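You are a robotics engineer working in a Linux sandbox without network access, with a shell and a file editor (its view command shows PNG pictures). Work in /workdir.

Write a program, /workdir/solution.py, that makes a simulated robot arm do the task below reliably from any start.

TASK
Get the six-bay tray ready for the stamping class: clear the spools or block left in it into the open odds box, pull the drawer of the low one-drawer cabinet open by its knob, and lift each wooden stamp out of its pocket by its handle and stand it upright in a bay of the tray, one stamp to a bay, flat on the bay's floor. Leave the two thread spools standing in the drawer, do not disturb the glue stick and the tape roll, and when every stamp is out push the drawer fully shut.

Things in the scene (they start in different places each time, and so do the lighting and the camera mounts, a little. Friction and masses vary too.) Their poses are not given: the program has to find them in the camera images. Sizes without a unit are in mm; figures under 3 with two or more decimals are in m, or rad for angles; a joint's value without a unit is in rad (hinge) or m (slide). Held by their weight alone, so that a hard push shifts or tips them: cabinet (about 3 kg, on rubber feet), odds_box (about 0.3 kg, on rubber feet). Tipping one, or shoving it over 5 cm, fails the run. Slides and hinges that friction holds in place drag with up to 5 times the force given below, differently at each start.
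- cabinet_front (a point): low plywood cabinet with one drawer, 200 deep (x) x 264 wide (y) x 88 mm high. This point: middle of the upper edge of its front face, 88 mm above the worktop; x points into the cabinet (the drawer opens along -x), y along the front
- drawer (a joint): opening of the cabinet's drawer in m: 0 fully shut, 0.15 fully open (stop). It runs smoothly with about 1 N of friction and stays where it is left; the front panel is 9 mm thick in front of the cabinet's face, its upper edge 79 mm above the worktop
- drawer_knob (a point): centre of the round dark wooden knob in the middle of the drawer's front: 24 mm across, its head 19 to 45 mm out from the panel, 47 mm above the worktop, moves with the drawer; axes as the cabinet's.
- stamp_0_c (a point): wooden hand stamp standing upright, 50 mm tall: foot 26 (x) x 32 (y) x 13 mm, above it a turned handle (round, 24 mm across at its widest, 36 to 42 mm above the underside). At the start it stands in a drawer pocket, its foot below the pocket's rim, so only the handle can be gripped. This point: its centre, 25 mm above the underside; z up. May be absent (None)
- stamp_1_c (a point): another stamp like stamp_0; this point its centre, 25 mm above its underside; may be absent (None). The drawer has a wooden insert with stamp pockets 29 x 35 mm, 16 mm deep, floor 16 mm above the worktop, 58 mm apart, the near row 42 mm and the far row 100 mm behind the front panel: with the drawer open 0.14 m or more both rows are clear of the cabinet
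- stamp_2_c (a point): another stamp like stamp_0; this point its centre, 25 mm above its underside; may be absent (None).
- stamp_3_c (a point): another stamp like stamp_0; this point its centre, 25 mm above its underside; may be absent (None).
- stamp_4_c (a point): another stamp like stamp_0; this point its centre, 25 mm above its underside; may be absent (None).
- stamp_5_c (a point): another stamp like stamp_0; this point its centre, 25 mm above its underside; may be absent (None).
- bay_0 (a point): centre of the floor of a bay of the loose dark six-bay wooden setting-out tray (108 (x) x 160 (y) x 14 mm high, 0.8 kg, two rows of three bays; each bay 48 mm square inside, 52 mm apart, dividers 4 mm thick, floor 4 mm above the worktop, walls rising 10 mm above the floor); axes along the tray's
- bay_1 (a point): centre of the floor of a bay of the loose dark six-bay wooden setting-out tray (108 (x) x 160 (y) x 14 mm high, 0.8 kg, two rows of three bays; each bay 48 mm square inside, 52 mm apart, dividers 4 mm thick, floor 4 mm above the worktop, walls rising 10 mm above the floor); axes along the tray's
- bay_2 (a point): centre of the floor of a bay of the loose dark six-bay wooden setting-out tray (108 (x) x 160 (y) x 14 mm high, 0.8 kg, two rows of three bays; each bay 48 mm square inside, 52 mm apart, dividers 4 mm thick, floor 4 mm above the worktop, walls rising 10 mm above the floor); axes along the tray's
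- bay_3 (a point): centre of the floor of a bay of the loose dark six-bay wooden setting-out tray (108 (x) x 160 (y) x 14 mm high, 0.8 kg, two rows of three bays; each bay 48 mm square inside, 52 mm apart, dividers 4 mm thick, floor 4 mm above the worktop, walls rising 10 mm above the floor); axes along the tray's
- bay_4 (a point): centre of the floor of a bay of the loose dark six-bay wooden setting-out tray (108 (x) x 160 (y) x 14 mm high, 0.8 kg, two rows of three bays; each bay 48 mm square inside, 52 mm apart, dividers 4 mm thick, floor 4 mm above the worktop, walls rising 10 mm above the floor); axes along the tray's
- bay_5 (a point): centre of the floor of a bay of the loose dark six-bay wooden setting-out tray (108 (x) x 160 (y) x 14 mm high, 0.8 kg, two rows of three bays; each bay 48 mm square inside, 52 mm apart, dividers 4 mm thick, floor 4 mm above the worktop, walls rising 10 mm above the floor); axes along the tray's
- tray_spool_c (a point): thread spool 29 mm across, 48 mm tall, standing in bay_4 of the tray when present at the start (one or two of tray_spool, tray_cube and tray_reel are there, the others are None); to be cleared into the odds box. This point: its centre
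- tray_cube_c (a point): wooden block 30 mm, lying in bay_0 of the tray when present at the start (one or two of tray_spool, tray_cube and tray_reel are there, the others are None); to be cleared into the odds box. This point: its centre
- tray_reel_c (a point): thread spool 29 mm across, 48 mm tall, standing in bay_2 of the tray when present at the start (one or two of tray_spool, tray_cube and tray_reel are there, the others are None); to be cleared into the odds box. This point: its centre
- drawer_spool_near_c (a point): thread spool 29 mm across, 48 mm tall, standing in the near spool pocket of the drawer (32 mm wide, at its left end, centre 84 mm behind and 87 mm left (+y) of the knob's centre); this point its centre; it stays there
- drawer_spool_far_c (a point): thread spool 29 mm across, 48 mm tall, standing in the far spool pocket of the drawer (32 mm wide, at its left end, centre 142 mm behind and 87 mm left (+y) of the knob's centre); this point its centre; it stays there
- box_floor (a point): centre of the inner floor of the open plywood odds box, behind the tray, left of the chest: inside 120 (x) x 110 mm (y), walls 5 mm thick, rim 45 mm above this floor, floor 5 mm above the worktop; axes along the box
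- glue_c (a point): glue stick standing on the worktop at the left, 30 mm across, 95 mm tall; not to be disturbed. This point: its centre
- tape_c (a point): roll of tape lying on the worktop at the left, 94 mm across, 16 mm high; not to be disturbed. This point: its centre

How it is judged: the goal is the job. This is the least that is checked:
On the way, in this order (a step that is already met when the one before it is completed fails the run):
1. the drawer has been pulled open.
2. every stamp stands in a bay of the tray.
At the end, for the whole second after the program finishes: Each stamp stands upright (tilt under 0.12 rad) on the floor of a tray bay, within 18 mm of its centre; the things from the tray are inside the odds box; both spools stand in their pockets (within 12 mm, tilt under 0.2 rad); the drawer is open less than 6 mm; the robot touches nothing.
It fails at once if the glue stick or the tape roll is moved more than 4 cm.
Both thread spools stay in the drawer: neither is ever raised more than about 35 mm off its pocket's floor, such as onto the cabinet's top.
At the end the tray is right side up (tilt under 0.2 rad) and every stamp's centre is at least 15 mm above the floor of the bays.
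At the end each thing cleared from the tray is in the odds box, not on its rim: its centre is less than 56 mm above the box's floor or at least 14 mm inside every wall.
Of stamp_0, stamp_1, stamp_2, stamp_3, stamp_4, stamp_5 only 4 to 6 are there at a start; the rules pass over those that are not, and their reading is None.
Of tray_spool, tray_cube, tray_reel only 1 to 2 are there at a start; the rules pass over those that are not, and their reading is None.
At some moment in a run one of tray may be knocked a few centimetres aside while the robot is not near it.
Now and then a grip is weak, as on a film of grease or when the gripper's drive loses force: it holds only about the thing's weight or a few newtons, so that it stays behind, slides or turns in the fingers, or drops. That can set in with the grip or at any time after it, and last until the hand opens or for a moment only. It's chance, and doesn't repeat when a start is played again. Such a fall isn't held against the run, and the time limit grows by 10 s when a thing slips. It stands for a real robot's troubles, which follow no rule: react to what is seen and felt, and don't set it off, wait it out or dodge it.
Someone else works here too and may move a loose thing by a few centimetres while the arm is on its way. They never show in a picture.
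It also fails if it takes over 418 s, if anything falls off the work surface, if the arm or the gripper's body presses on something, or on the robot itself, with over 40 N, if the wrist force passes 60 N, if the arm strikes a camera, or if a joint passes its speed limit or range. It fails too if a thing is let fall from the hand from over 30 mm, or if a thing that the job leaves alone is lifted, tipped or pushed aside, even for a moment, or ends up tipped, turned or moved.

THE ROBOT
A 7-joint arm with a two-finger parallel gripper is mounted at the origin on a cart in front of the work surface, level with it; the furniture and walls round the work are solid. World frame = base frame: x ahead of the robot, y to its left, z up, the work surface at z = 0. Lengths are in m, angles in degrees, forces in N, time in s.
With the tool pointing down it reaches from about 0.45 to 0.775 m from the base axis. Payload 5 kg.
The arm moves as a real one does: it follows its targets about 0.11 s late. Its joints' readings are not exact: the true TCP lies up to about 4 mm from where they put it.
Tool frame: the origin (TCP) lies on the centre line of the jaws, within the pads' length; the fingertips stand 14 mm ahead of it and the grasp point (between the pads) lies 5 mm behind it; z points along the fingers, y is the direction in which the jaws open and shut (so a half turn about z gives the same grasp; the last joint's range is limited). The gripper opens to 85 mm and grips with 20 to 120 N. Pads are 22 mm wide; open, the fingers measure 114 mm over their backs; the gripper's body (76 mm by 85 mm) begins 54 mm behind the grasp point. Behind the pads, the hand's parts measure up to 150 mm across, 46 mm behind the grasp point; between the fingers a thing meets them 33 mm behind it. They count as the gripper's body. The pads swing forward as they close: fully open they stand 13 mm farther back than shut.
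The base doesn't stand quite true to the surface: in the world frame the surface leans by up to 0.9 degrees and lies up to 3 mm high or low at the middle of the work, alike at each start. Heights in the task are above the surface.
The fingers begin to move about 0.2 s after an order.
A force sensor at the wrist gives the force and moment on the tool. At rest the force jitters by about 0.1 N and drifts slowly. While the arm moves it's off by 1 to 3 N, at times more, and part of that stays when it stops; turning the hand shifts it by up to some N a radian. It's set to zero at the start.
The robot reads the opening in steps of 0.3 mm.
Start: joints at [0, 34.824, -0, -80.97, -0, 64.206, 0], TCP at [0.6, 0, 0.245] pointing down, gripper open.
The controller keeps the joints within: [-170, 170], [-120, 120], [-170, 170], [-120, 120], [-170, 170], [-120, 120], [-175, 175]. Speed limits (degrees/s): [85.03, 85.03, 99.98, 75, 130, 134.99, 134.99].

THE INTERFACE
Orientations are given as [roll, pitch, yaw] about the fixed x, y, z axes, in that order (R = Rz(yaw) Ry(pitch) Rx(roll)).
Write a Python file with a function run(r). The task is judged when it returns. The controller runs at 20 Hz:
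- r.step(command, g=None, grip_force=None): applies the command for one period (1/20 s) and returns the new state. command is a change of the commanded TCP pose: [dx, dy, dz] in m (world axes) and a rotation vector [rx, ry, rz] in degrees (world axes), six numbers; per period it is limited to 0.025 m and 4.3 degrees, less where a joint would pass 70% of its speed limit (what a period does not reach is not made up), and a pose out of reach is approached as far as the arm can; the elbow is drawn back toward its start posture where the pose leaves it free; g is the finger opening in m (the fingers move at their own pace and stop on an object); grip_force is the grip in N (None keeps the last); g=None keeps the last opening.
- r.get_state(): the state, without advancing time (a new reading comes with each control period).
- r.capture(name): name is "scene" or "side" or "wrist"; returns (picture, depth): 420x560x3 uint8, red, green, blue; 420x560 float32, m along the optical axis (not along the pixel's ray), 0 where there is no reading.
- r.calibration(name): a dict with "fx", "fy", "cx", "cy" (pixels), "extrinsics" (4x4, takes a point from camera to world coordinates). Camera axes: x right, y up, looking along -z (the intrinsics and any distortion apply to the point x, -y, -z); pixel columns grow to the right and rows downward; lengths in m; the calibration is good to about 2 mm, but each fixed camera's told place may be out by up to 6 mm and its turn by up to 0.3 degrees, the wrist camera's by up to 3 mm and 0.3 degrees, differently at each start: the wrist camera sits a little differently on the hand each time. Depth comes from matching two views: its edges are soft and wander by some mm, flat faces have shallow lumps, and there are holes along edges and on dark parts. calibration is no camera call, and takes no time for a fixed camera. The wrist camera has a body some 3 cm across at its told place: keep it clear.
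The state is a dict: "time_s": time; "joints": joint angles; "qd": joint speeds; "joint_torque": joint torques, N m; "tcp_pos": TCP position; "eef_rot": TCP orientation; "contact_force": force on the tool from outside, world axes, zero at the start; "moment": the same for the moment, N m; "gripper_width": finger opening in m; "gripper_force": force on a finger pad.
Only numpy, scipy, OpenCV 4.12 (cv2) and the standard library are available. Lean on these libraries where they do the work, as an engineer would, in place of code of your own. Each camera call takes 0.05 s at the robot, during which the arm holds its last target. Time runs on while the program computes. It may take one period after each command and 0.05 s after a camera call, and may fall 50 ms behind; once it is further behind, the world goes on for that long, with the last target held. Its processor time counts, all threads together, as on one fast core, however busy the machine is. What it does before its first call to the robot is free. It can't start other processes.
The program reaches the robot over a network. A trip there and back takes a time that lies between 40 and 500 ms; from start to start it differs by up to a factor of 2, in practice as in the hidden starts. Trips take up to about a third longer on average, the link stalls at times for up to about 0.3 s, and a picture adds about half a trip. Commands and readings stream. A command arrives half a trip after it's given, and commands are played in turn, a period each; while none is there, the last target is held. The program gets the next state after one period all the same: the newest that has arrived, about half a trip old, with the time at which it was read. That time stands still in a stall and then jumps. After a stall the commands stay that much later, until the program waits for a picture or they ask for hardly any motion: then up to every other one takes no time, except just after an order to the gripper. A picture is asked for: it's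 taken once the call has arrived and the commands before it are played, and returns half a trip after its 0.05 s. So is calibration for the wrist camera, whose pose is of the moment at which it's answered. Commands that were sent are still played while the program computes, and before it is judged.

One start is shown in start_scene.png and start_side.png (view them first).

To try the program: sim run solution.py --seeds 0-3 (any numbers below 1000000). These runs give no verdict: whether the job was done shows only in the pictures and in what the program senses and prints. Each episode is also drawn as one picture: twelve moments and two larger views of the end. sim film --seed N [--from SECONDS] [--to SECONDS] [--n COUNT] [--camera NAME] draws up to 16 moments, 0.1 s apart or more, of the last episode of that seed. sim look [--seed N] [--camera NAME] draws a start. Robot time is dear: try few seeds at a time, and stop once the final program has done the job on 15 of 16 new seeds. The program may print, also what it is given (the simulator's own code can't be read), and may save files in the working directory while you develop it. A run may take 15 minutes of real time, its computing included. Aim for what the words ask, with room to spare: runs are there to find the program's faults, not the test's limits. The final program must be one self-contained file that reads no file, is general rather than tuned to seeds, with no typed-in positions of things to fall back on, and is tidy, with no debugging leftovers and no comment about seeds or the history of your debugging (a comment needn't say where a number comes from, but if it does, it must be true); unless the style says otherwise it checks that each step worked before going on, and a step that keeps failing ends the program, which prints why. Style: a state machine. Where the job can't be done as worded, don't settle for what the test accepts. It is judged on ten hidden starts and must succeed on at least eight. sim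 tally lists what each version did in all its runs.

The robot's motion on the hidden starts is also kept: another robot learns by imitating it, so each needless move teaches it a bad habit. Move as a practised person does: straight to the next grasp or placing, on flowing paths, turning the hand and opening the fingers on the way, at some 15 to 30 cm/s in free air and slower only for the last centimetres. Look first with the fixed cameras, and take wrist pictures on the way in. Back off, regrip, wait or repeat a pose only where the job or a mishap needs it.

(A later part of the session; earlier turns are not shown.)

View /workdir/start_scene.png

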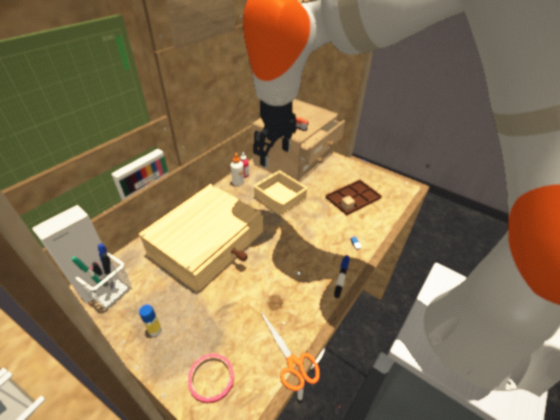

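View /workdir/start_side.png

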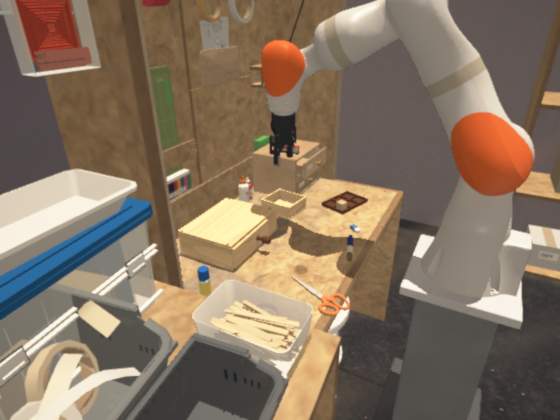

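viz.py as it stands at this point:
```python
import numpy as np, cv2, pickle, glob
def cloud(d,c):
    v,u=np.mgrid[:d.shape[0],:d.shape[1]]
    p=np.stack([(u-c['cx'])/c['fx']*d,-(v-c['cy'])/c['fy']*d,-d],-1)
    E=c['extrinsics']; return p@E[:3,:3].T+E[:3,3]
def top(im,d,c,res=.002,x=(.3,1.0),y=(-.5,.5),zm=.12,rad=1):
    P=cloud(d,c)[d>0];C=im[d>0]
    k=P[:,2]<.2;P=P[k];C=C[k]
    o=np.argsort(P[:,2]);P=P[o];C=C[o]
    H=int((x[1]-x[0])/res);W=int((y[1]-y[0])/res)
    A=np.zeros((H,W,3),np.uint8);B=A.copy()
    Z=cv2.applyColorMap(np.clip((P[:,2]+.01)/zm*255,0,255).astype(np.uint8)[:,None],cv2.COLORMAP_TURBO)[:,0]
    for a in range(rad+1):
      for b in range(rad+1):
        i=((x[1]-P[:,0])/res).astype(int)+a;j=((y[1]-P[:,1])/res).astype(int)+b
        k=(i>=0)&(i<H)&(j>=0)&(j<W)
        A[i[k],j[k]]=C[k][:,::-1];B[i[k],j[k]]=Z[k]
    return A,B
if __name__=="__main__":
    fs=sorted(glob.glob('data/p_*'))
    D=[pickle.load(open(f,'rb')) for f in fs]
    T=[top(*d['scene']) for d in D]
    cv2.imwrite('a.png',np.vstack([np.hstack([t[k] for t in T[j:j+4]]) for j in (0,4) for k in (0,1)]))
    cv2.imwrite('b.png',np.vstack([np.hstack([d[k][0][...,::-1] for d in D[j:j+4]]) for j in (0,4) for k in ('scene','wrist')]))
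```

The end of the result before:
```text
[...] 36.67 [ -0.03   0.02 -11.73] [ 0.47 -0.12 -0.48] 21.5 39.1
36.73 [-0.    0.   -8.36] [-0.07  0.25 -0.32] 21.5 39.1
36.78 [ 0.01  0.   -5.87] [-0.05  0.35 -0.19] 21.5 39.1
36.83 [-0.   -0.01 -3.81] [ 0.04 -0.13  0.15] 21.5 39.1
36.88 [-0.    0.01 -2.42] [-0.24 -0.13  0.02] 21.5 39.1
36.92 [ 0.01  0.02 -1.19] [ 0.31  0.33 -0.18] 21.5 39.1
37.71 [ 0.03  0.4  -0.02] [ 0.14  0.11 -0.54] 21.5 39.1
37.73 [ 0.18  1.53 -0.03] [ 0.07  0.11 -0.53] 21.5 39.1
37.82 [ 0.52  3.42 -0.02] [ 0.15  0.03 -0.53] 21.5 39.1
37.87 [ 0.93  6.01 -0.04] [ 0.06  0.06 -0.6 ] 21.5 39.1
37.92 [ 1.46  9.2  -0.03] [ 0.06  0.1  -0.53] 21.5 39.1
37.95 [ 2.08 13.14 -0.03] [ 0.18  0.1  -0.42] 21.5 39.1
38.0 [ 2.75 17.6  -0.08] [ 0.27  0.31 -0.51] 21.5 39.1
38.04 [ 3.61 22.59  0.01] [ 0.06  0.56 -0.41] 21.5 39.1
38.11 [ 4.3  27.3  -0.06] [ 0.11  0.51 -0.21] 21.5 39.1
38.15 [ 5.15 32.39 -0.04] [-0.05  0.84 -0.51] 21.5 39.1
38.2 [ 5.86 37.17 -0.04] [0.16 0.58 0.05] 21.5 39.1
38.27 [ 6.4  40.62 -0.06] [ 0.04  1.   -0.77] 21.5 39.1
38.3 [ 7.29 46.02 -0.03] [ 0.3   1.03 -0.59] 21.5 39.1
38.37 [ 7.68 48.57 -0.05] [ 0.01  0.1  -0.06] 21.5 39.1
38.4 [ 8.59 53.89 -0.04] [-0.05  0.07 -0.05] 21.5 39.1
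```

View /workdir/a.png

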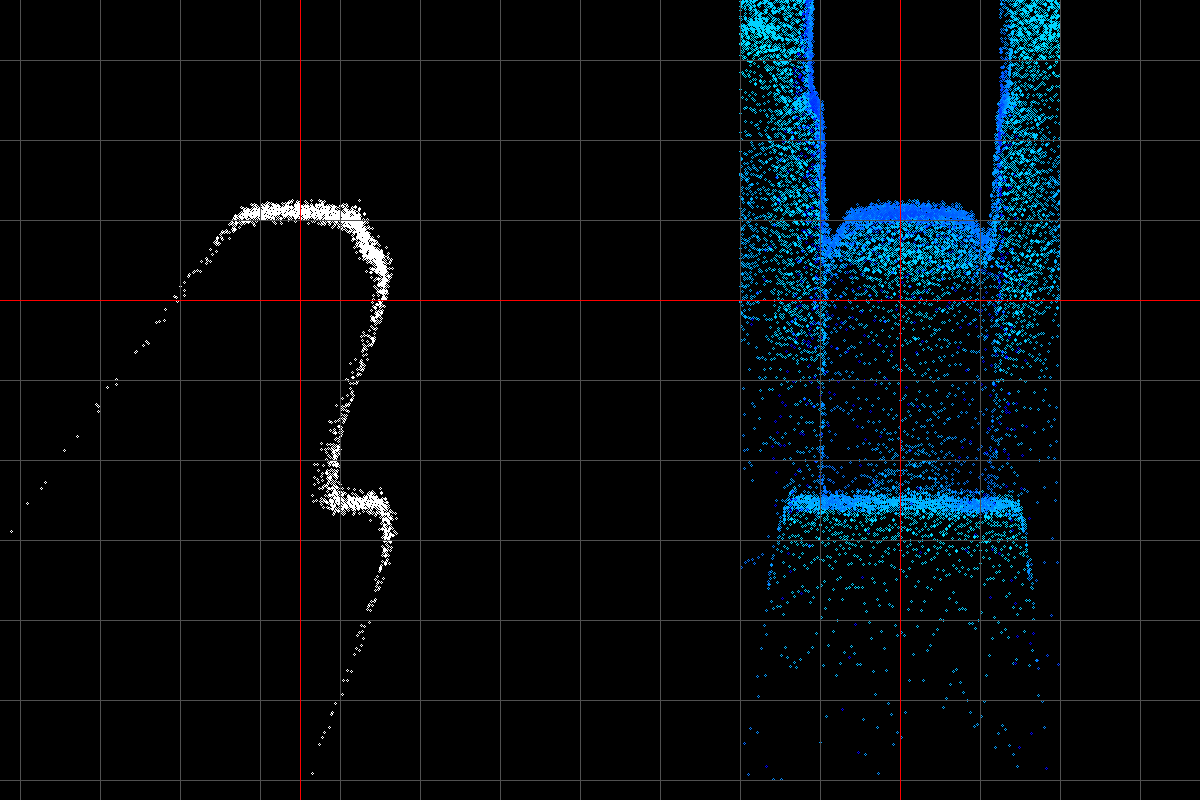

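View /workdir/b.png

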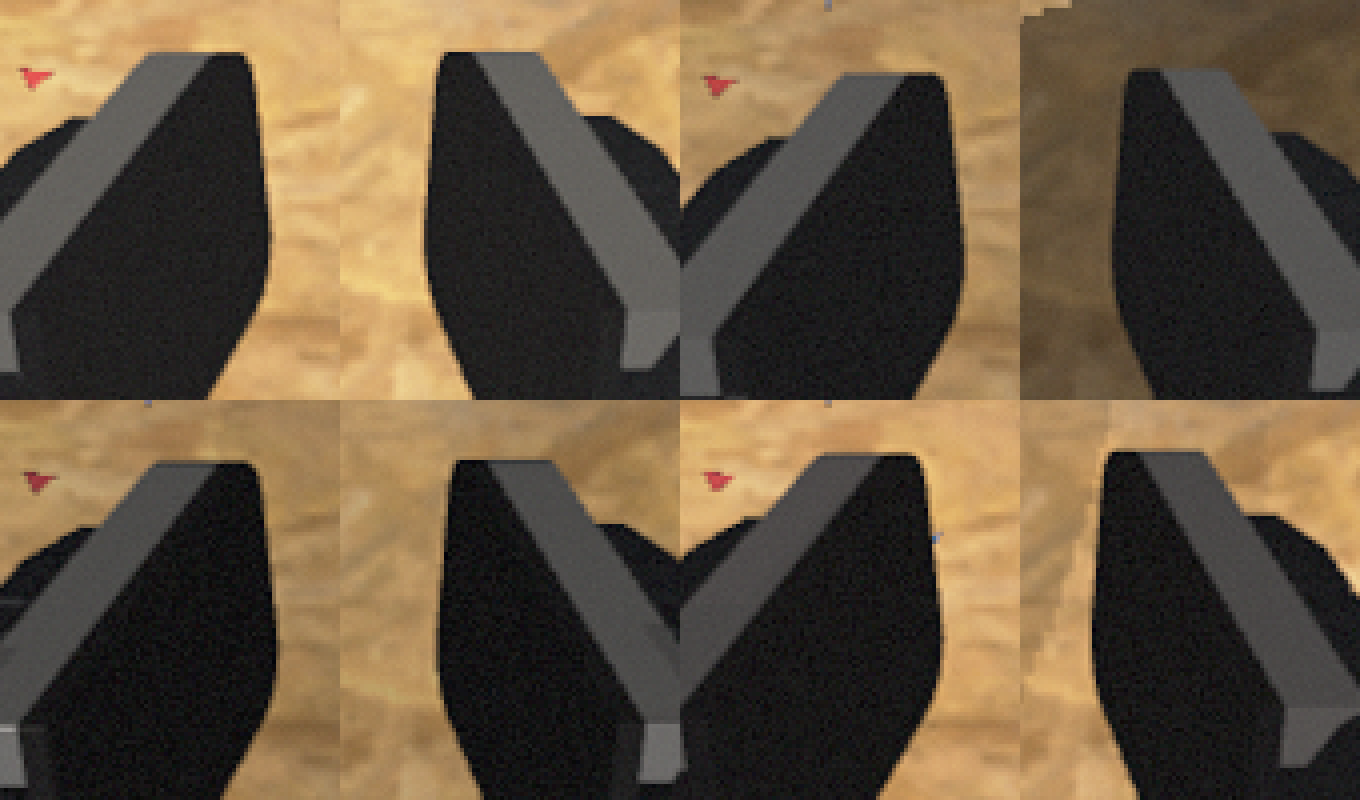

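```bash
cd /workdir; cat > v4.py <<'E'
from viz import *
from scipy.spatial.transform import Rotation as Rot
np.set_printoptions(precision=1,suppress=True,linewidth=170)
log,st=pickle.load(open(sorted(glob.glob('data/e_*'))[0],'rb'))
for tag,im,d,c,s in log:
    g=cv2.morphologyEx(cv2.medianBlur(d,5),cv2.MORPH_GRADIENT,np.ones((5,5)));ok=(d>0)&(g<.03*d)
    P=cloud(d,c)[ok]
    if tag in('start','tray12','tray09','tray14'):
        R=Rot.from_euler('xyz',s['eef_rot'],degrees=True).as_matrix();T=(P-s['tcp_pos'])@R*1000
        print(tag,s['gripper_width'])
        for z in range(10,-80,-8):
            Q=T[(T[:,2]>z-4)&(T[:,2]<z+4)&(abs(T[:,1])<90)]
            if len(Q)>20: print('  z',z,'x',np.percentile(Q[:,0],99).round(1),'y-w/2',np.percentile(abs(Q[:,1]+1.9),[1,99])-s['gripper_width']*500)
    if tag=='start':
        for y0,y1 in((-.03,.06),(-.12,-.05)):
            Q=P[(P[:,0]<.4)&(P[:,1]>y0)&(P[:,1]<y1)&(P[:,2]<.05)];print('clutter',np.percentile(Q[:,2],[50,99])*1000)
    if tag=='scene':
        Q=P[(P[:,0]>.52)&(P[:,0]<.8)&(P[:,1]<-.185)&(P[:,1]>-.5)]*1000
        for z in range(20,280,20):
            q=Q[abs(Q[:,2]-z)<10]
            if len(q)>10:print('chest',z,len(q),np.percentile(q[:,0],[0,2,20]),np.percentile(q[:,1],[98]))
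E
python3 v4.py
```

```text
chest 20 177 [602.6 605.7 640.3] [-189.7]
chest 40 178 [600.4 603.9 635.4] [-201.3]
chest 60 163 [601.9 605.  630.5] [-200.3]
chest 80 178 [601.4 603.1 625.3] [-199.6]
chest 100 171 [603.5 605.9 619.2] [-200.2]
chest 120 221 [604.7 609.7 620.7] [-200.3]
chest 140 298 [607.2 610.7 621.8] [-204.3]
chest 160 875 [604.4 616.1 670.3] [-209.7]
chest 180 286 [600.2 606.2 641.4] [-269.6]
chest 200 276 [599.9 604.8 641.9] [-465.9]
chest 220 287 [597.5 602.  638.9] [-469.9]
chest 240 287 [601.9 604.1 638.3] [-469.5]
chest 260 288 [600.1 602.4 635.6] [-469.5]
start 0.08552599999999999
  z -6 x 10.6 y-w/2 [-0.6  5.1]
  z -14 x 10.5 y-w/2 [-0.7 10.9]
  z -22 x 10.8 y-w/2 [-0.8 11.5]
  z -30 x 10.9 y-w/2 [-0.6 11. ]
  z -38 x 10.9 y-w/2 [-0.8  5.6]
  z -46 x 13.1 y-w/2 [-2.  23.5]
  z -54 x 12.0 y-w/2 [-3.4 22.4]
  z -62 x 17.0 y-w/2 [-15.9  18.2]
  z -70 x 17.2 y-w/2 [-17.9  -3.5]
clutter [ 2.  20.1]
clutter [ 1.1 13. ]
tray12 0.049937999999999996
  z 2 x 10.9 y-w/2 [ 0.1 10.2]
  z -6 x 10.7 y-w/2 [-0.1 11.4]
  z -14 x 10.7 y-w/2 [ 0.1 12.5]
  z -22 x 10.9 y-w/2 [-0.1 10.5]
  z -30 x 12.0 y-w/2 [-0.2 18.3]
  z -38 x 12.8 y-w/2 [ 0.7 28.4]
  z -46 x 12.5 y-w/2 [ 0.2 30.2]
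  z -54 x 16.6 y-w/2 [-5.3 33.3]
  z -62 x 17.0 y-w/2 [-8.3 34.1]
  z -70 x 17.3 y-w/2 [-9.   1.7]
tray09 0.039893
  z 2 x 10.7 y-w/2 [ 0.4 11.4]
  z -6 x 11.0 y-w/2 [-0.1 12. ]
  z -14 x 11.0 y-w/2 [-0.  11.8]
  z -22 x 10.8 y-w/2 [-0.3  5.5]
  z -30 x 12.8 y-w/2 [ 0.1 20.6]
  z -38 x 13.0 y-w/2 [ 1.3 29. ]
  z -46 x 12.0 y-w/2 [ 1.5 31.8]
  z -54 x 16.7 y-w/2 [-3.1 35.3]
  z -62 x 17.0 y-w/2 [-5.5 36.3]
  z -70 x 17.3 y-w/2 [-6.3  4.1]
tray14 0.024107999999999997
  z 2 x 10.3 y-w/2 [ 0.7 11.9]
  z -6 x 10.8 y-w/2 [ 1.  12.5]
  z -14 x 11.0 y-w/2 [ 0.4 12.3]
  z -22 x 10.7 y-w/2 [0.1 5.3]
  z -30 x 12.7 y-w/2 [ 2.2 20.9]
  z -38 x 12.9 y-w/2 [ 2.  30.5]
  z -46 x 11.8 y-w/2 [ 2.3 35. ]
  z -54 x 16.7 y-w/2 [-0.2 38.9]
  z -62 x 17.0 y-w/2 [-1.4 41.3]
  z -70 x 17.3 y-w/2 [-1.7  8.9]
```

```bash
cd /workdir; cat > solution.py <<'E'
"""Set out the stamps: clear the tray, open the drawer, stand every stamp in a bay, shut the drawer.

Lengths are in m and angles in rad. Everything is planned in the work frame, whose plane z = 0 is
the worktop as the cameras see it. A hand pose is [x, y, z, tilt x, tilt y, yaw]: the hand points
down, is turned by yaw and is then leant over by the horizontal rotation vector tilt.
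"""
from collections import Counter
from dataclasses import dataclass

import cv2
import numpy as np
from scipy import ndimage
from scipy.optimize import least_squares
from scipy.spatial.transform import Rotation

PERIOD = 0.05
UP = np.array([0.0, 0.0, 1.0])
DEG = np.pi / 180

# Cabinet, in the frame of its front edge; things in the drawer are given with the drawer shut.
CABINET_SIZE, CABINET_TOP = (0.200, 0.264), 0.088
PANEL_THICKNESS, PANEL_TOP = 0.009, 0.079
KNOB_X, KNOB_Z = -0.042, 0.047
DRAWER_WIDTH, INSERT_TOP, POCKET_FLOOR = 0.240, 0.032, 0.016
SPOOL_POCKETS = [(0.042, 0.087), (0.100, 0.087)]
PULL_TO, OPEN_ENOUGH, SHUT_ENOUGH = 0.146, 0.140, 0.003
# Tray and odds box, in the frames of their centres.
TRAY_SIZE, TRAY_TOP, BAY_SIZE, BAY_FLOOR = (0.108, 0.160), 0.014, 0.048, 0.004
BAYS = np.array([(x, y) for y in (-0.052, 0.0, 0.052) for x in (-0.026, 0.026)])
TRAY_WALLS = (np.array([-0.052, 0.0, 0.052]), np.array([-0.078, -0.026, 0.026, 0.078]))
BOX_SIZE, BOX_INSIDE, BOX_TOP, BOX_FLOOR = (0.130, 0.120), (0.120, 0.110), 0.050, 0.005
BOX_WALLS = (np.array([-0.0625, 0.0625]), np.array([-0.0575, 0.0575]))
# Stamp, in the frame of the widest part of its handle (the bulb), z towards its top.
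BULB_HEIGHT, BULB_TO_TOP, BULB_WIDTH = 0.039, 0.011, 0.024
FOOT_HALF = np.array([0.013, 0.016, 0.0065])
FOOT_CENTRE = (FOOT_HALF[2] - BULB_HEIGHT) * UP
HANDLE_PROFILE = ([-0.026, -0.018, -0.010, -0.002, 0.003, 0.011],
                  [0.005, 0.005, 0.008, 0.0115, 0.0115, 0.0075])

FAST, DRAWER_SPEED, SLOW, CREEP, ACCELERATION = 0.26, 0.13, 0.035, 0.008, 0.7
HOVER, TRAY_HOVER, SEARCH_HEIGHT = 0.135, 0.120, 0.200
GRIP_FORCE, KNOB_FORCE = 35.0, 45.0
BUMP_FORCE = 18.0


class JobFailed(Exception):
    """A step keeps failing or cannot be done."""


# ------------------------------------------------------------------------------------ geometry

def wrap(angle, period=2 * np.pi):
    return (angle + period / 2) % period - period / 2


def gap(a, b):
    """Horizontal distance."""
    return np.linalg.norm(np.asarray(a)[..., :2] - np.asarray(b)[..., :2], axis=-1)


def turn(yaw):
    return Rotation.from_rotvec(yaw * UP)


def lean_of(axis):
    """The horizontal rotation vector that takes the vertical to axis."""
    side = np.cross(UP, axis)
    size = np.linalg.norm(side)
    return side / max(size, 1e-9) * np.arctan2(size, axis[2])


def upright(xy, z, yaw):
    return np.array([xy[0], xy[1], z, 0.0, 0.0, yaw])


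def at_height(pose, z):
    return np.r_[pose[:2], z, pose[3:]]


POINTING_DOWN = Rotation.from_rotvec([np.pi, 0.0, 0.0])


def rotation_of(pose):
    return Rotation.from_rotvec([pose[3], pose[4], 0.0]) * turn(pose[5]) * POINTING_DOWN


def pose_of(position, rotation):
    lean = lean_of(-rotation.apply(UP))
    yaw = (Rotation.from_rotvec(-lean) * rotation * POINTING_DOWN.inv()).as_rotvec()[2]
    return np.r_[position, lean[:2], yaw]


@dataclass
class Frame:
    """Position and heading of something that stands on the worktop."""
    xy: np.ndarray
    yaw: float

    @property
    def axes(self):
        c, s = np.cos(self.yaw), np.sin(self.yaw)
        return np.array([[c, s], [-s, c]])

    def to_work(self, local):
        return self.xy + np.asarray(local) @ self.axes

    def to_local(self, points):
        return (np.asarray(points)[..., :2] - self.xy) @ self.axes.T

    def covers(self, points, size, margin=0.0):
        return np.all(np.abs(self.to_local(points)) < np.array(size) / 2 + margin, axis=-1)


@dataclass
class Stamp:
    """Pose of a stamp: centre of its bulb and orientation."""
    bulb: np.ndarray
    rotation: Rotation

    @property
    def axis(self):
        return self.rotation.apply(UP)

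    @property
    def tilt(self):
        return np.linalg.norm(lean_of(self.axis))

    @property
    def yaw(self):
        return (Rotation.from_rotvec(-lean_of(self.axis)) * self.rotation).as_rotvec()[2]

    def stands_on(self, floor):
        return self.tilt < 7 * DEG and abs(self.bulb[2] - BULB_HEIGHT - floor) < 0.0035

    def seen_from(self, pose):
        back = rotation_of(pose).inv()
        return Stamp(back.apply(self.bulb - pose[:3]), back * self.rotation)

    def distance(self, points):
        """Signed distance of points from the stamp's surface."""
        p = (points - self.bulb) @ self.rotation.as_matrix()
        foot = np.abs(p - FOOT_CENTRE) - FOOT_HALF
        handle = np.c_[np.hypot(p[:, 0], p[:, 1]) - np.interp(p[:, 2], *HANDLE_PROFILE),
                       np.maximum(p[:, 2] - BULB_TO_TOP, FOOT_CENTRE[2] - p[:, 2])]
        return np.minimum(*(np.linalg.norm(np.maximum(q, 0), axis=1) + np.minimum(q.max(1), 0)
                            for q in (foot, handle)))


def hand_pose_for(held, wanted):
    """The hand pose that brings a stamp, held as given in the tool frame, to the wanted pose."""
    rotation = wanted.rotation * held.rotation.inv()
    return pose_of(wanted.bulb - rotation.apply(held.bulb), rotation)


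# ------------------------------------------------------------------------- reach and clearance

def reachable(pose):
    """Whether the arm, elbow up, takes this pose with some room left in every joint."""
    shoulder_height, upper_arm, forearm, wrist_to_tcp = 0.36, 0.42, 0.40, 0.2854
    rotation = rotation_of(pose)
    wrist = pose[:3] - wrist_to_tcp * rotation.apply(UP) - shoulder_height * UP
    cos_elbow = (wrist @ wrist - upper_arm ** 2 - forearm ** 2) / (2 * upper_arm * forearm)
    if not np.cos(119 * DEG) < cos_elbow < np.cos(35 * DEG):
        return False
    elbow = np.arccos(cos_elbow)
    pitch = (np.arctan2(np.hypot(*wrist[:2]), wrist[2])
             + np.arctan2(upper_arm * np.sin(elbow), forearm + upper_arm * cos_elbow))
    heading = np.arctan2(wrist[1], wrist[0])
    hand = (Rotation.from_euler("ZY", [heading, pitch]).inv() * rotation).as_euler("ZYZ")
    return (abs(hand[0]) < 120 * DEG and 20 * DEG < hand[1] < 114 * DEG and abs(hand[2]) < 155 * DEG
            and abs(pose[5] - heading) < 135 * DEG)


def fingertip_reach(opening):
    """How far the fingertips stand ahead of the TCP."""
    return 0.014 - 0.013 * (opening / 0.085) ** 2.6


def block(low, high, step):
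    """Points that fill a box."""
    axes = [np.linspace(a, b, int(np.ceil(abs(b - a) / step)) + 1) for a, b in zip(low, high)]
    return np.stack(np.meshgrid(*axes), -1).reshape(-1, 3)


HAND_BODY = np.vstack([block((-0.043, -0.048, -0.054), (0.043, 0.048, -0.140), 0.010),   # gripper
                       block((0.048, -0.020, -0.104), (0.098, 0.032, -0.154), 0.010),    # camera
                       block((-0.055, -0.055, -0.140), (0.055, 0.055, -0.210), 0.020),   # flange
                       block((-0.085, -0.085, -0.210), (0.085, 0.085, -0.340), 0.030)])  # wrist


def hand_points(opening):
    """Points of the hand in the tool frame."""
    inner, tip = opening / 2, fingertip_reach(opening)
    finger = np.vstack([block((-0.011, inner, tip), (0.011, inner + 0.008, tip - 0.008), 0.004),
                        block((-0.011, inner, tip - 0.008), (0.011, inner + 0.014, tip - 0.038), 0.005),
                        block((-0.014, inner, tip - 0.040), (0.014, inner + 0.026, tip - 0.046), 0.007),
                        block((-0.020, 0.0, tip - 0.050), (0.020, min(inner + 0.046, 0.077), -0.090), 0.008)])
    return np.vstack([finger, finger * [1, -1, 1], HAND_BODY])


class Grid:
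    """A raster over the arm's workspace."""
    LOW, HIGH = np.array([0.26, -0.56]), np.array([0.90, 0.56])

    def __init__(self, cell):
        self.cell = cell
        self.data = np.zeros(np.round((self.HIGH - self.LOW) / cell).astype(int) + 1, np.float32)

    def index(self, points):
        ij = np.rint((np.asarray(points)[..., :2] - self.LOW) / self.cell).astype(int)
        return tuple(np.clip(ij[..., k], 0, self.data.shape[k] - 1) for k in (0, 1))

    def at(self, points):
        return self.data[self.index(points)]


class HeightMap(Grid):
    def __init__(self):
        super().__init__(0.002)

    def add_points(self, points):
        np.maximum.at(self.data, self.index(points), points[:, 2].astype(np.float32))
        return self

    def draw(self, frame, centre, size, height):
        corners = np.array([(1, 1), (1, -1), (-1, -1), (-1, 1)]) * (np.array(size) - self.cell) / 2
        cells = (frame.to_work(centre + corners) - self.LOW) / self.cell
        cv2.fillConvexPoly(self.data, np.rint(cells[:, ::-1] * 16).astype(np.int32), float(height), shift=4)

    def widened(self, margin):
        size = 2 * round(margin / self.cell) + 1
        wide = HeightMap()
        wide.data = cv2.dilate(self.data, cv2.getStructuringElement(cv2.MORPH_ELLIPSE, (size, size)))
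        return wide

    def headroom(self, pose, tool_points):
        """Height of the hand's tightest point over whatever is below it."""
        points = pose[:3] + rotation_of(pose).apply(tool_points)
        return np.min(points[:, 2] - self.at(points))

    def first_free(self, poses, opening):
        """The first of the poses that the hand can come down to, or None."""
        hand, wide = hand_points(opening), self.widened(0.002)
        return next((p for p in poses if reachable(p) and wide.headroom(p, hand) > 0.002), None)


# -------------------------------------------------------------------------------------- motion

POSE_SCALE = np.array([1.0, 1.0, 1.0, 0.55, 0.55, 0.25])


def trajectory(corners, speed, start_speed, end_speed):
    """Poses a period apart along the corners, rounded off, with the given speeds near the ends."""
    kept = [corners[0] * POSE_SCALE]
    for corner in corners[1:]:
        if np.linalg.norm(corner * POSE_SCALE - kept[-1]) > 2e-4:
            kept.append(corner * POSE_SCALE)
    if len(kept) == 1:
        return np.array([corners[-1]])
    path = [kept[0]]
    t = np.linspace(0, 1, 60)[:, None]
    for before, corner, after in zip(kept, kept[1:], kept[2:]):
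        a, b = (leg * min(0.49, 0.04 / np.linalg.norm(leg)) for leg in (before - corner, after - corner))
        path.extend(corner + (1 - t) ** 2 * a + t ** 2 * b)
    path = np.array(path + [kept[-1]])
    arc = np.r_[0, np.cumsum(np.linalg.norm(np.diff(path, axis=0), axis=1))]

    def along(s):
        return np.column_stack([np.interp(s, arc, column) for column in path.T])

    s = np.linspace(0, arc[-1], int(arc[-1] / 0.001) + 5)
    bend = np.linalg.norm(np.gradient(np.gradient(along(s), s, axis=0), s, axis=0), axis=1)
    limit = np.minimum.reduce([np.full_like(s, speed), np.sqrt(1.3 * ACCELERATION / (bend + 1e-6)),
                               start_speed + 5 * np.maximum(s - 0.004, 0),
                               end_speed + 4 * np.maximum(s[-1] - s - 0.003, 0)]) ** 2
    limit[[0, -1]] = 0
    gain = 2 * ACCELERATION * s
    v = np.sqrt(np.maximum(np.minimum(np.minimum.accumulate(limit - gain) + gain,
                                      np.minimum.accumulate((limit + gain)[::-1])[::-1] - gain), 0))
    times = np.r_[0, np.cumsum(2 * np.diff(s) / (v[1:] + v[:-1]))]
    ticks = np.interp(np.arange(0, times[-1] + 2 * PERIOD, PERIOD), times, s)
    return along(ndimage.uniform_filter1d(ticks, 3, mode="nearest")) / POSE_SCALE


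class Arm:
    """Streams poses of the work frame to the robot."""

    def __init__(self, robot):
        self.robot = robot
        self.state = robot.get_state()
        self.origin, self.level = np.zeros(3), Rotation.identity()
        self.target = self.measured()

    def measured(self):
        return np.array(self.state["tcp_pos"]), Rotation.from_euler("xyz", self.state["eef_rot"], degrees=True)

    def to_work(self, position, rotation):
        return self.level.inv().apply(position - self.origin), self.level.inv() * rotation

    @property
    def pose(self):
        return pose_of(*self.to_work(*self.target))

    @property
    def measured_pose(self):
        return pose_of(*self.to_work(*self.measured()))

    @property
    def width(self):
        return self.state["gripper_width"]

    @property
    def force(self):
        return np.array(self.state["contact_force"])

    def hold(self, periods=1, opening=None, force=None):
        for _ in range(periods):
            self.state = self.robot.step(np.zeros(6), opening, force)
            opening = force = None

    def send(self, pose, opening=None):
        position, rotation = self.origin + self.level.apply(pose[:3]), self.level * rotation_of(pose)
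        change = np.r_[position - self.target[0], (rotation * self.target[1].inv()).as_rotvec(degrees=True)]
        self.target = position, rotation
        self.state = self.robot.step(change, opening)

    def move(self, *corners, speed=FAST, start=FAST, end=FAST, opening=None, opening_above=0.0, stop_if=None):
        """Follow the corners without a halt; returns False if stop_if cut the move short."""
        last = self.pose
        poses = trajectory([last, *corners], speed, start, end)
        for i, pose in enumerate(poses):
            if opening is not None and pose[2] >= min(opening_above, poses[-1][2]):
                self.send(pose, opening)
                opening = None
            else:
                self.send(pose)
            if stop_if is not None and stop_if():
                if np.linalg.norm((pose - last)[:3]) > 0.15 * PERIOD:
                    for ahead in (0.75, 1.25, 1.5):
                        self.send(np.array([np.interp(i + ahead, range(len(poses)), c) for c in poses.T]))
                return False
            last = pose
        return True

    def bump_guard(self, limit=BUMP_FORCE):
        before = self.force
        return lambda: np.linalg.norm(self.force - before) > limit

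    def refresh(self):
        """After a picture: take the newest state, and adopt its pose if the arm fell short of the target."""
        self.state = self.robot.get_state()
        position, rotation = self.measured()
        short = (np.linalg.norm(position - self.target[0]) > 0.0015
                 or (rotation * self.target[1].inv()).magnitude() > 0.7 * DEG)
        if short and np.abs(self.state["qd"]).max() < 1.0:
            self.target = position, rotation

    def close(self, force):
        """Shut the fingers and wait until they have stopped."""
        widths = [self.width]
        self.hold(1, 0.0, force)
        for _ in range(40):
            stamp_time = self.state["time_s"]
            self.hold()
            if self.state["time_s"] > stamp_time + 0.02:
                widths.append(self.width)
                if widths[0] - widths[-1] > 0.002 and widths[-2] - widths[-1] < 0.0005:
                    return

    def open(self, opening):
        """Open the fingers; the next command is played once they have let go."""
        self.hold(6, opening)


# ---------------------------------------------------------------------------------- perception

class Camera:
    def __init__(self, robot, name):
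        self.robot, self.name = robot, name
        told = robot.calibration(name)
        self.focal = told["fx"]
        rows, columns = np.mgrid[:420, :560]
        self.rays = np.dstack([(columns - told["cx"]) / told["fx"], (told["cy"] - rows) / told["fy"],
                               -np.ones(rows.shape)]).astype(np.float32)
        extrinsics = np.array(told["extrinsics"])
        self.position, self.rotation = extrinsics[:3, 3], Rotation.from_matrix(extrinsics[:3, :3])

    def mount_on(self, position, rotation):
        """From now on give the camera's pose in the frame of the hand, which is at the given pose."""
        self.position = rotation.inv().apply(self.position - position)
        self.rotation = rotation.inv() * self.rotation

    def capture(self):
        """Take a picture, and mark the depth readings that do not lie on a smeared edge."""
        self.picture, depth = self.robot.capture(self.name)
        self.depth = cv2.medianBlur(depth, 5)
        slope = cv2.magnitude(cv2.Sobel(self.depth, -1, 1, 0), cv2.Sobel(self.depth, -1, 0, 1)) / 8
        self.sound = (self.depth > 0) & (slope * self.focal < 3.5 * self.depth)

    def cloud(self, position, rotation, stride=1):
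        """Points and their colours, for the camera at the given pose."""
        thin = np.s_[::stride, ::stride]
        sound = self.sound[thin]
        points = self.rays[thin][sound] * self.depth[thin][sound][:, None]
        return position + points @ rotation.as_matrix().T, self.picture[thin][sound].astype(np.float32)

    def align_with_fingers(self):
        """Correct the wrist camera's told place from where it sees the two fully open pads."""
        pad_edge_x, pad_corner_z = 0.011, -0.004
        points = self.position + (self.rays * self.depth[..., None]) @ self.rotation.as_matrix().T
        red, blue = self.picture[..., 0].astype(int), self.picture[..., 2].astype(int)
        grey = ndimage.binary_opening(red - blue < np.maximum(14, 0.25 * red), np.ones((3, 3)))
        pads = []
        for side in (1, -1):
            pad = (self.depth > 0) & (side * points[..., 1] > 0) & (np.abs(points[..., 2] + 0.010) < 0.015)
            pad = ndimage.binary_erosion(pad, np.ones((3, 3)))
            p = points[pad]
            face = p[(np.abs(p[:, 0]) < 0.006) & (p[:, 2] < -0.006)]
            rows, columns = np.nonzero(grey & (cv2.dilate(pad.astype(np.uint8), np.ones((15, 15))) > 0))
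            if len(face) < 30 or len(rows) < 30:
                return
            edge = np.percentile(p[:, 0], 90)
            ray = self.rotation.apply(self.rays[rows[8], columns[8]])
            corner = self.position + ray * (edge - self.position[0]) / ray[0]
            pads.append((edge - pad_edge_x, np.median(face[:, 1]), corner[2] - pad_corner_z))
        error = np.mean(pads, axis=0)
        if abs(pads[0][2] - pads[1][2]) > 0.002:
            error[2] = min(pads[0][2], pads[1][2], key=abs)
        self.position = self.position - np.where(np.abs(error) < 0.005, error, 0.0)


def in_workspace(points, colours):
    keep = np.all((points[:, :2] > Grid.LOW) & (points[:, :2] < Grid.HIGH), axis=1) & (points[:, 2] > -0.02)
    return points[keep], colours[keep]


def thinned(points, count):
    return points[np.linspace(0, len(points) - 1, min(count, len(points))).astype(int)]


def between(points, low, high):
    return (points[:, 2] > low) & (points[:, 2] < high)


def worktop_plane(points):
    """Coefficients of z = a x + b y + c."""
    points = thinned(points[between(points, -0.02, 0.02)], 4000)
    terms = np.c_[points[:, :2], np.ones(len(points))]
    keep = np.ones(len(points), bool)
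    for tolerance in (0.008, 0.005, 0.003, 0.002, 0.002):
        plane = np.linalg.lstsq(terms[keep], points[keep, 2], rcond=None)[0]
        keep = np.abs(terms @ plane - points[:, 2]) < tolerance
    return plane


def match_rectangle(pro, contra, size, yaws, near=None, hollow=False):
    """Place a rectangle (or its outline) on the pro points and off the contra points.

    Returns its frame and the share of it that the points bear out.
    """
    grid = Grid(0.005)
    grid.data[grid.index(contra)] = -1
    grid.data[grid.index(pro)] = 1
    half = int(np.hypot(*size) / 2 / grid.cell) + 3
    offsets = np.stack(np.mgrid[-half:half + 1, -half:half + 1], -1) * grid.cell
    image, corner = np.pad(grid.data, half), np.zeros(2, int)
    if near is not None:
        corner, far = np.array(grid.index(near - 0.09)), np.array(grid.index(near + 0.09)) + 2 * half + 1
        image = image[corner[0]:far[0], corner[1]:far[1]]
    best = None
    for yaw in yaws:
        outside = (np.abs(Frame(np.zeros(2), yaw).to_local(offsets)) - np.array(size) / 2).max(-1)
        shape = np.abs(outside + 0.0025) < 0.004 if hollow else outside < 0
        halo = np.abs(np.abs(outside + 0.0025) - 0.013) < 0.004 if hollow else ~shape & (outside < 0.01)
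        scores = cv2.matchTemplate(image, (shape - 0.5 * halo).astype(np.float32), cv2.TM_CCORR)
        _, score, _, (j, i) = cv2.minMaxLoc(scores)
        if best is None or score > best[0]:
            support = image[i:i + 2 * half + 1, j:j + 2 * half + 1][shape].mean()
            best = score, Frame(Grid.LOW + (corner + (i, j)) * grid.cell, yaw), support
    return best[1:]


def fit_walls(frame, points, walls):
    """Refine a frame so that points on top of walls lie on the walls' centre lines."""
    points = thinned(points[frame.covers(points, [2 * w[-1] for w in walls], 0.008)], 600)
    if len(points) < 100:
        return frame
    guess = np.r_[frame.xy, frame.yaw]

    def misfit(x):
        local = Frame(x[:2], x[2]).to_local(points)
        off = np.minimum(*(np.abs(local[:, [k]] - walls[k]).min(1) for k in (0, 1)))
        return np.r_[off, (x - guess) * [1, 1, 0.05]]

    x = least_squares(misfit, guess, loss="soft_l1", f_scale=0.002, x_scale=[1, 1, 15], max_nfev=12).x
    return Frame(x[:2], x[2])


def headings(known, span):
    """Headings to try: near the known one, or over the whole span."""
    return np.arange(-span / 2, span / 2, 3) * DEG if known is None else known.yaw + np.arange(-30, 31, 3) * DEG


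def find_tray(points, colours, known=None):
    low = between(points, -0.01, TRAY_TOP + 0.004)
    brown = colours[:, 1] < 0.70 * colours[:, 0]
    if known is None:
        tray, support = match_rectangle(points[low & brown], points[low & ~brown], TRAY_SIZE, headings(None, 180))
        return tray if support > 0.2 else None
    bare = between(points, -0.01, BAY_FLOOR / 2)
    tray, support = match_rectangle(points[low & brown & ~bare], points[bare], TRAY_SIZE,
                                    headings(known, 180), known.xy)
    if support < 0.3:
        return None
    return fit_walls(tray, points[between(points, TRAY_TOP - 0.004, TRAY_TOP + 0.002) & brown], TRAY_WALLS)


def find_box(points, known=None):
    rim = between(points, BOX_TOP - 0.018, BOX_TOP + 0.006)
    box, support = match_rectangle(points[rim], points[~rim], BOX_SIZE, headings(known, 90),
                                   known and known.xy, hollow=True)
    if support < 0.35:
        return None
    return fit_walls(box, points[between(points, BOX_TOP - 0.005, BOX_TOP + 0.004)], BOX_WALLS)


def find_cabinet(points):
    top = between(points, CABINET_TOP - 0.006, CABINET_TOP + 0.008)
    middle, support = match_rectangle(points[top], points[~top], CABINET_SIZE, headings(None, 90))
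    if support < 0.4:
        return None
    local = middle.to_local(points[top & middle.covers(points, CABINET_SIZE, 0.02)])
    front = np.percentile(local[:, 0], 1), np.percentile(local[:, 1], 99.5) - CABINET_SIZE[1] / 2
    return Frame(middle.to_work(front), middle.yaw)


def front_edge(cabinet, points):
    """Slope and offset of the line x(y) that bounds the points towards the robot, or None."""
    local = cabinet.to_local(points)
    local = local[(np.abs(local[:, 1]) < 0.11) & (np.abs(local[:, 0] + 0.07) < 0.12)]
    strips = np.floor(local[:, 1] / 0.004).astype(int) + 50
    labels = np.unique(strips)
    if len(labels) < 25:
        return None
    x, y = np.array(ndimage.minimum(local[:, 0], strips, labels)), (labels - 49.5) * 0.004
    return least_squares(lambda line: line[0] * y + line[1] - x, [0.0, np.median(x)],
                         loss="cauchy", f_scale=0.001).x


def find_drawer_front(cabinet, points):
    """From a picture over the knob: the corrected cabinet frame and the drawer's opening, or None."""
    panel = front_edge(cabinet, points[between(points, PANEL_TOP - 0.004, CABINET_TOP + 0.005)])
    if panel is None:
        return None
    front = Frame(cabinet.to_work((panel[1], 0.0)), cabinet.yaw - np.arctan(panel[0]))
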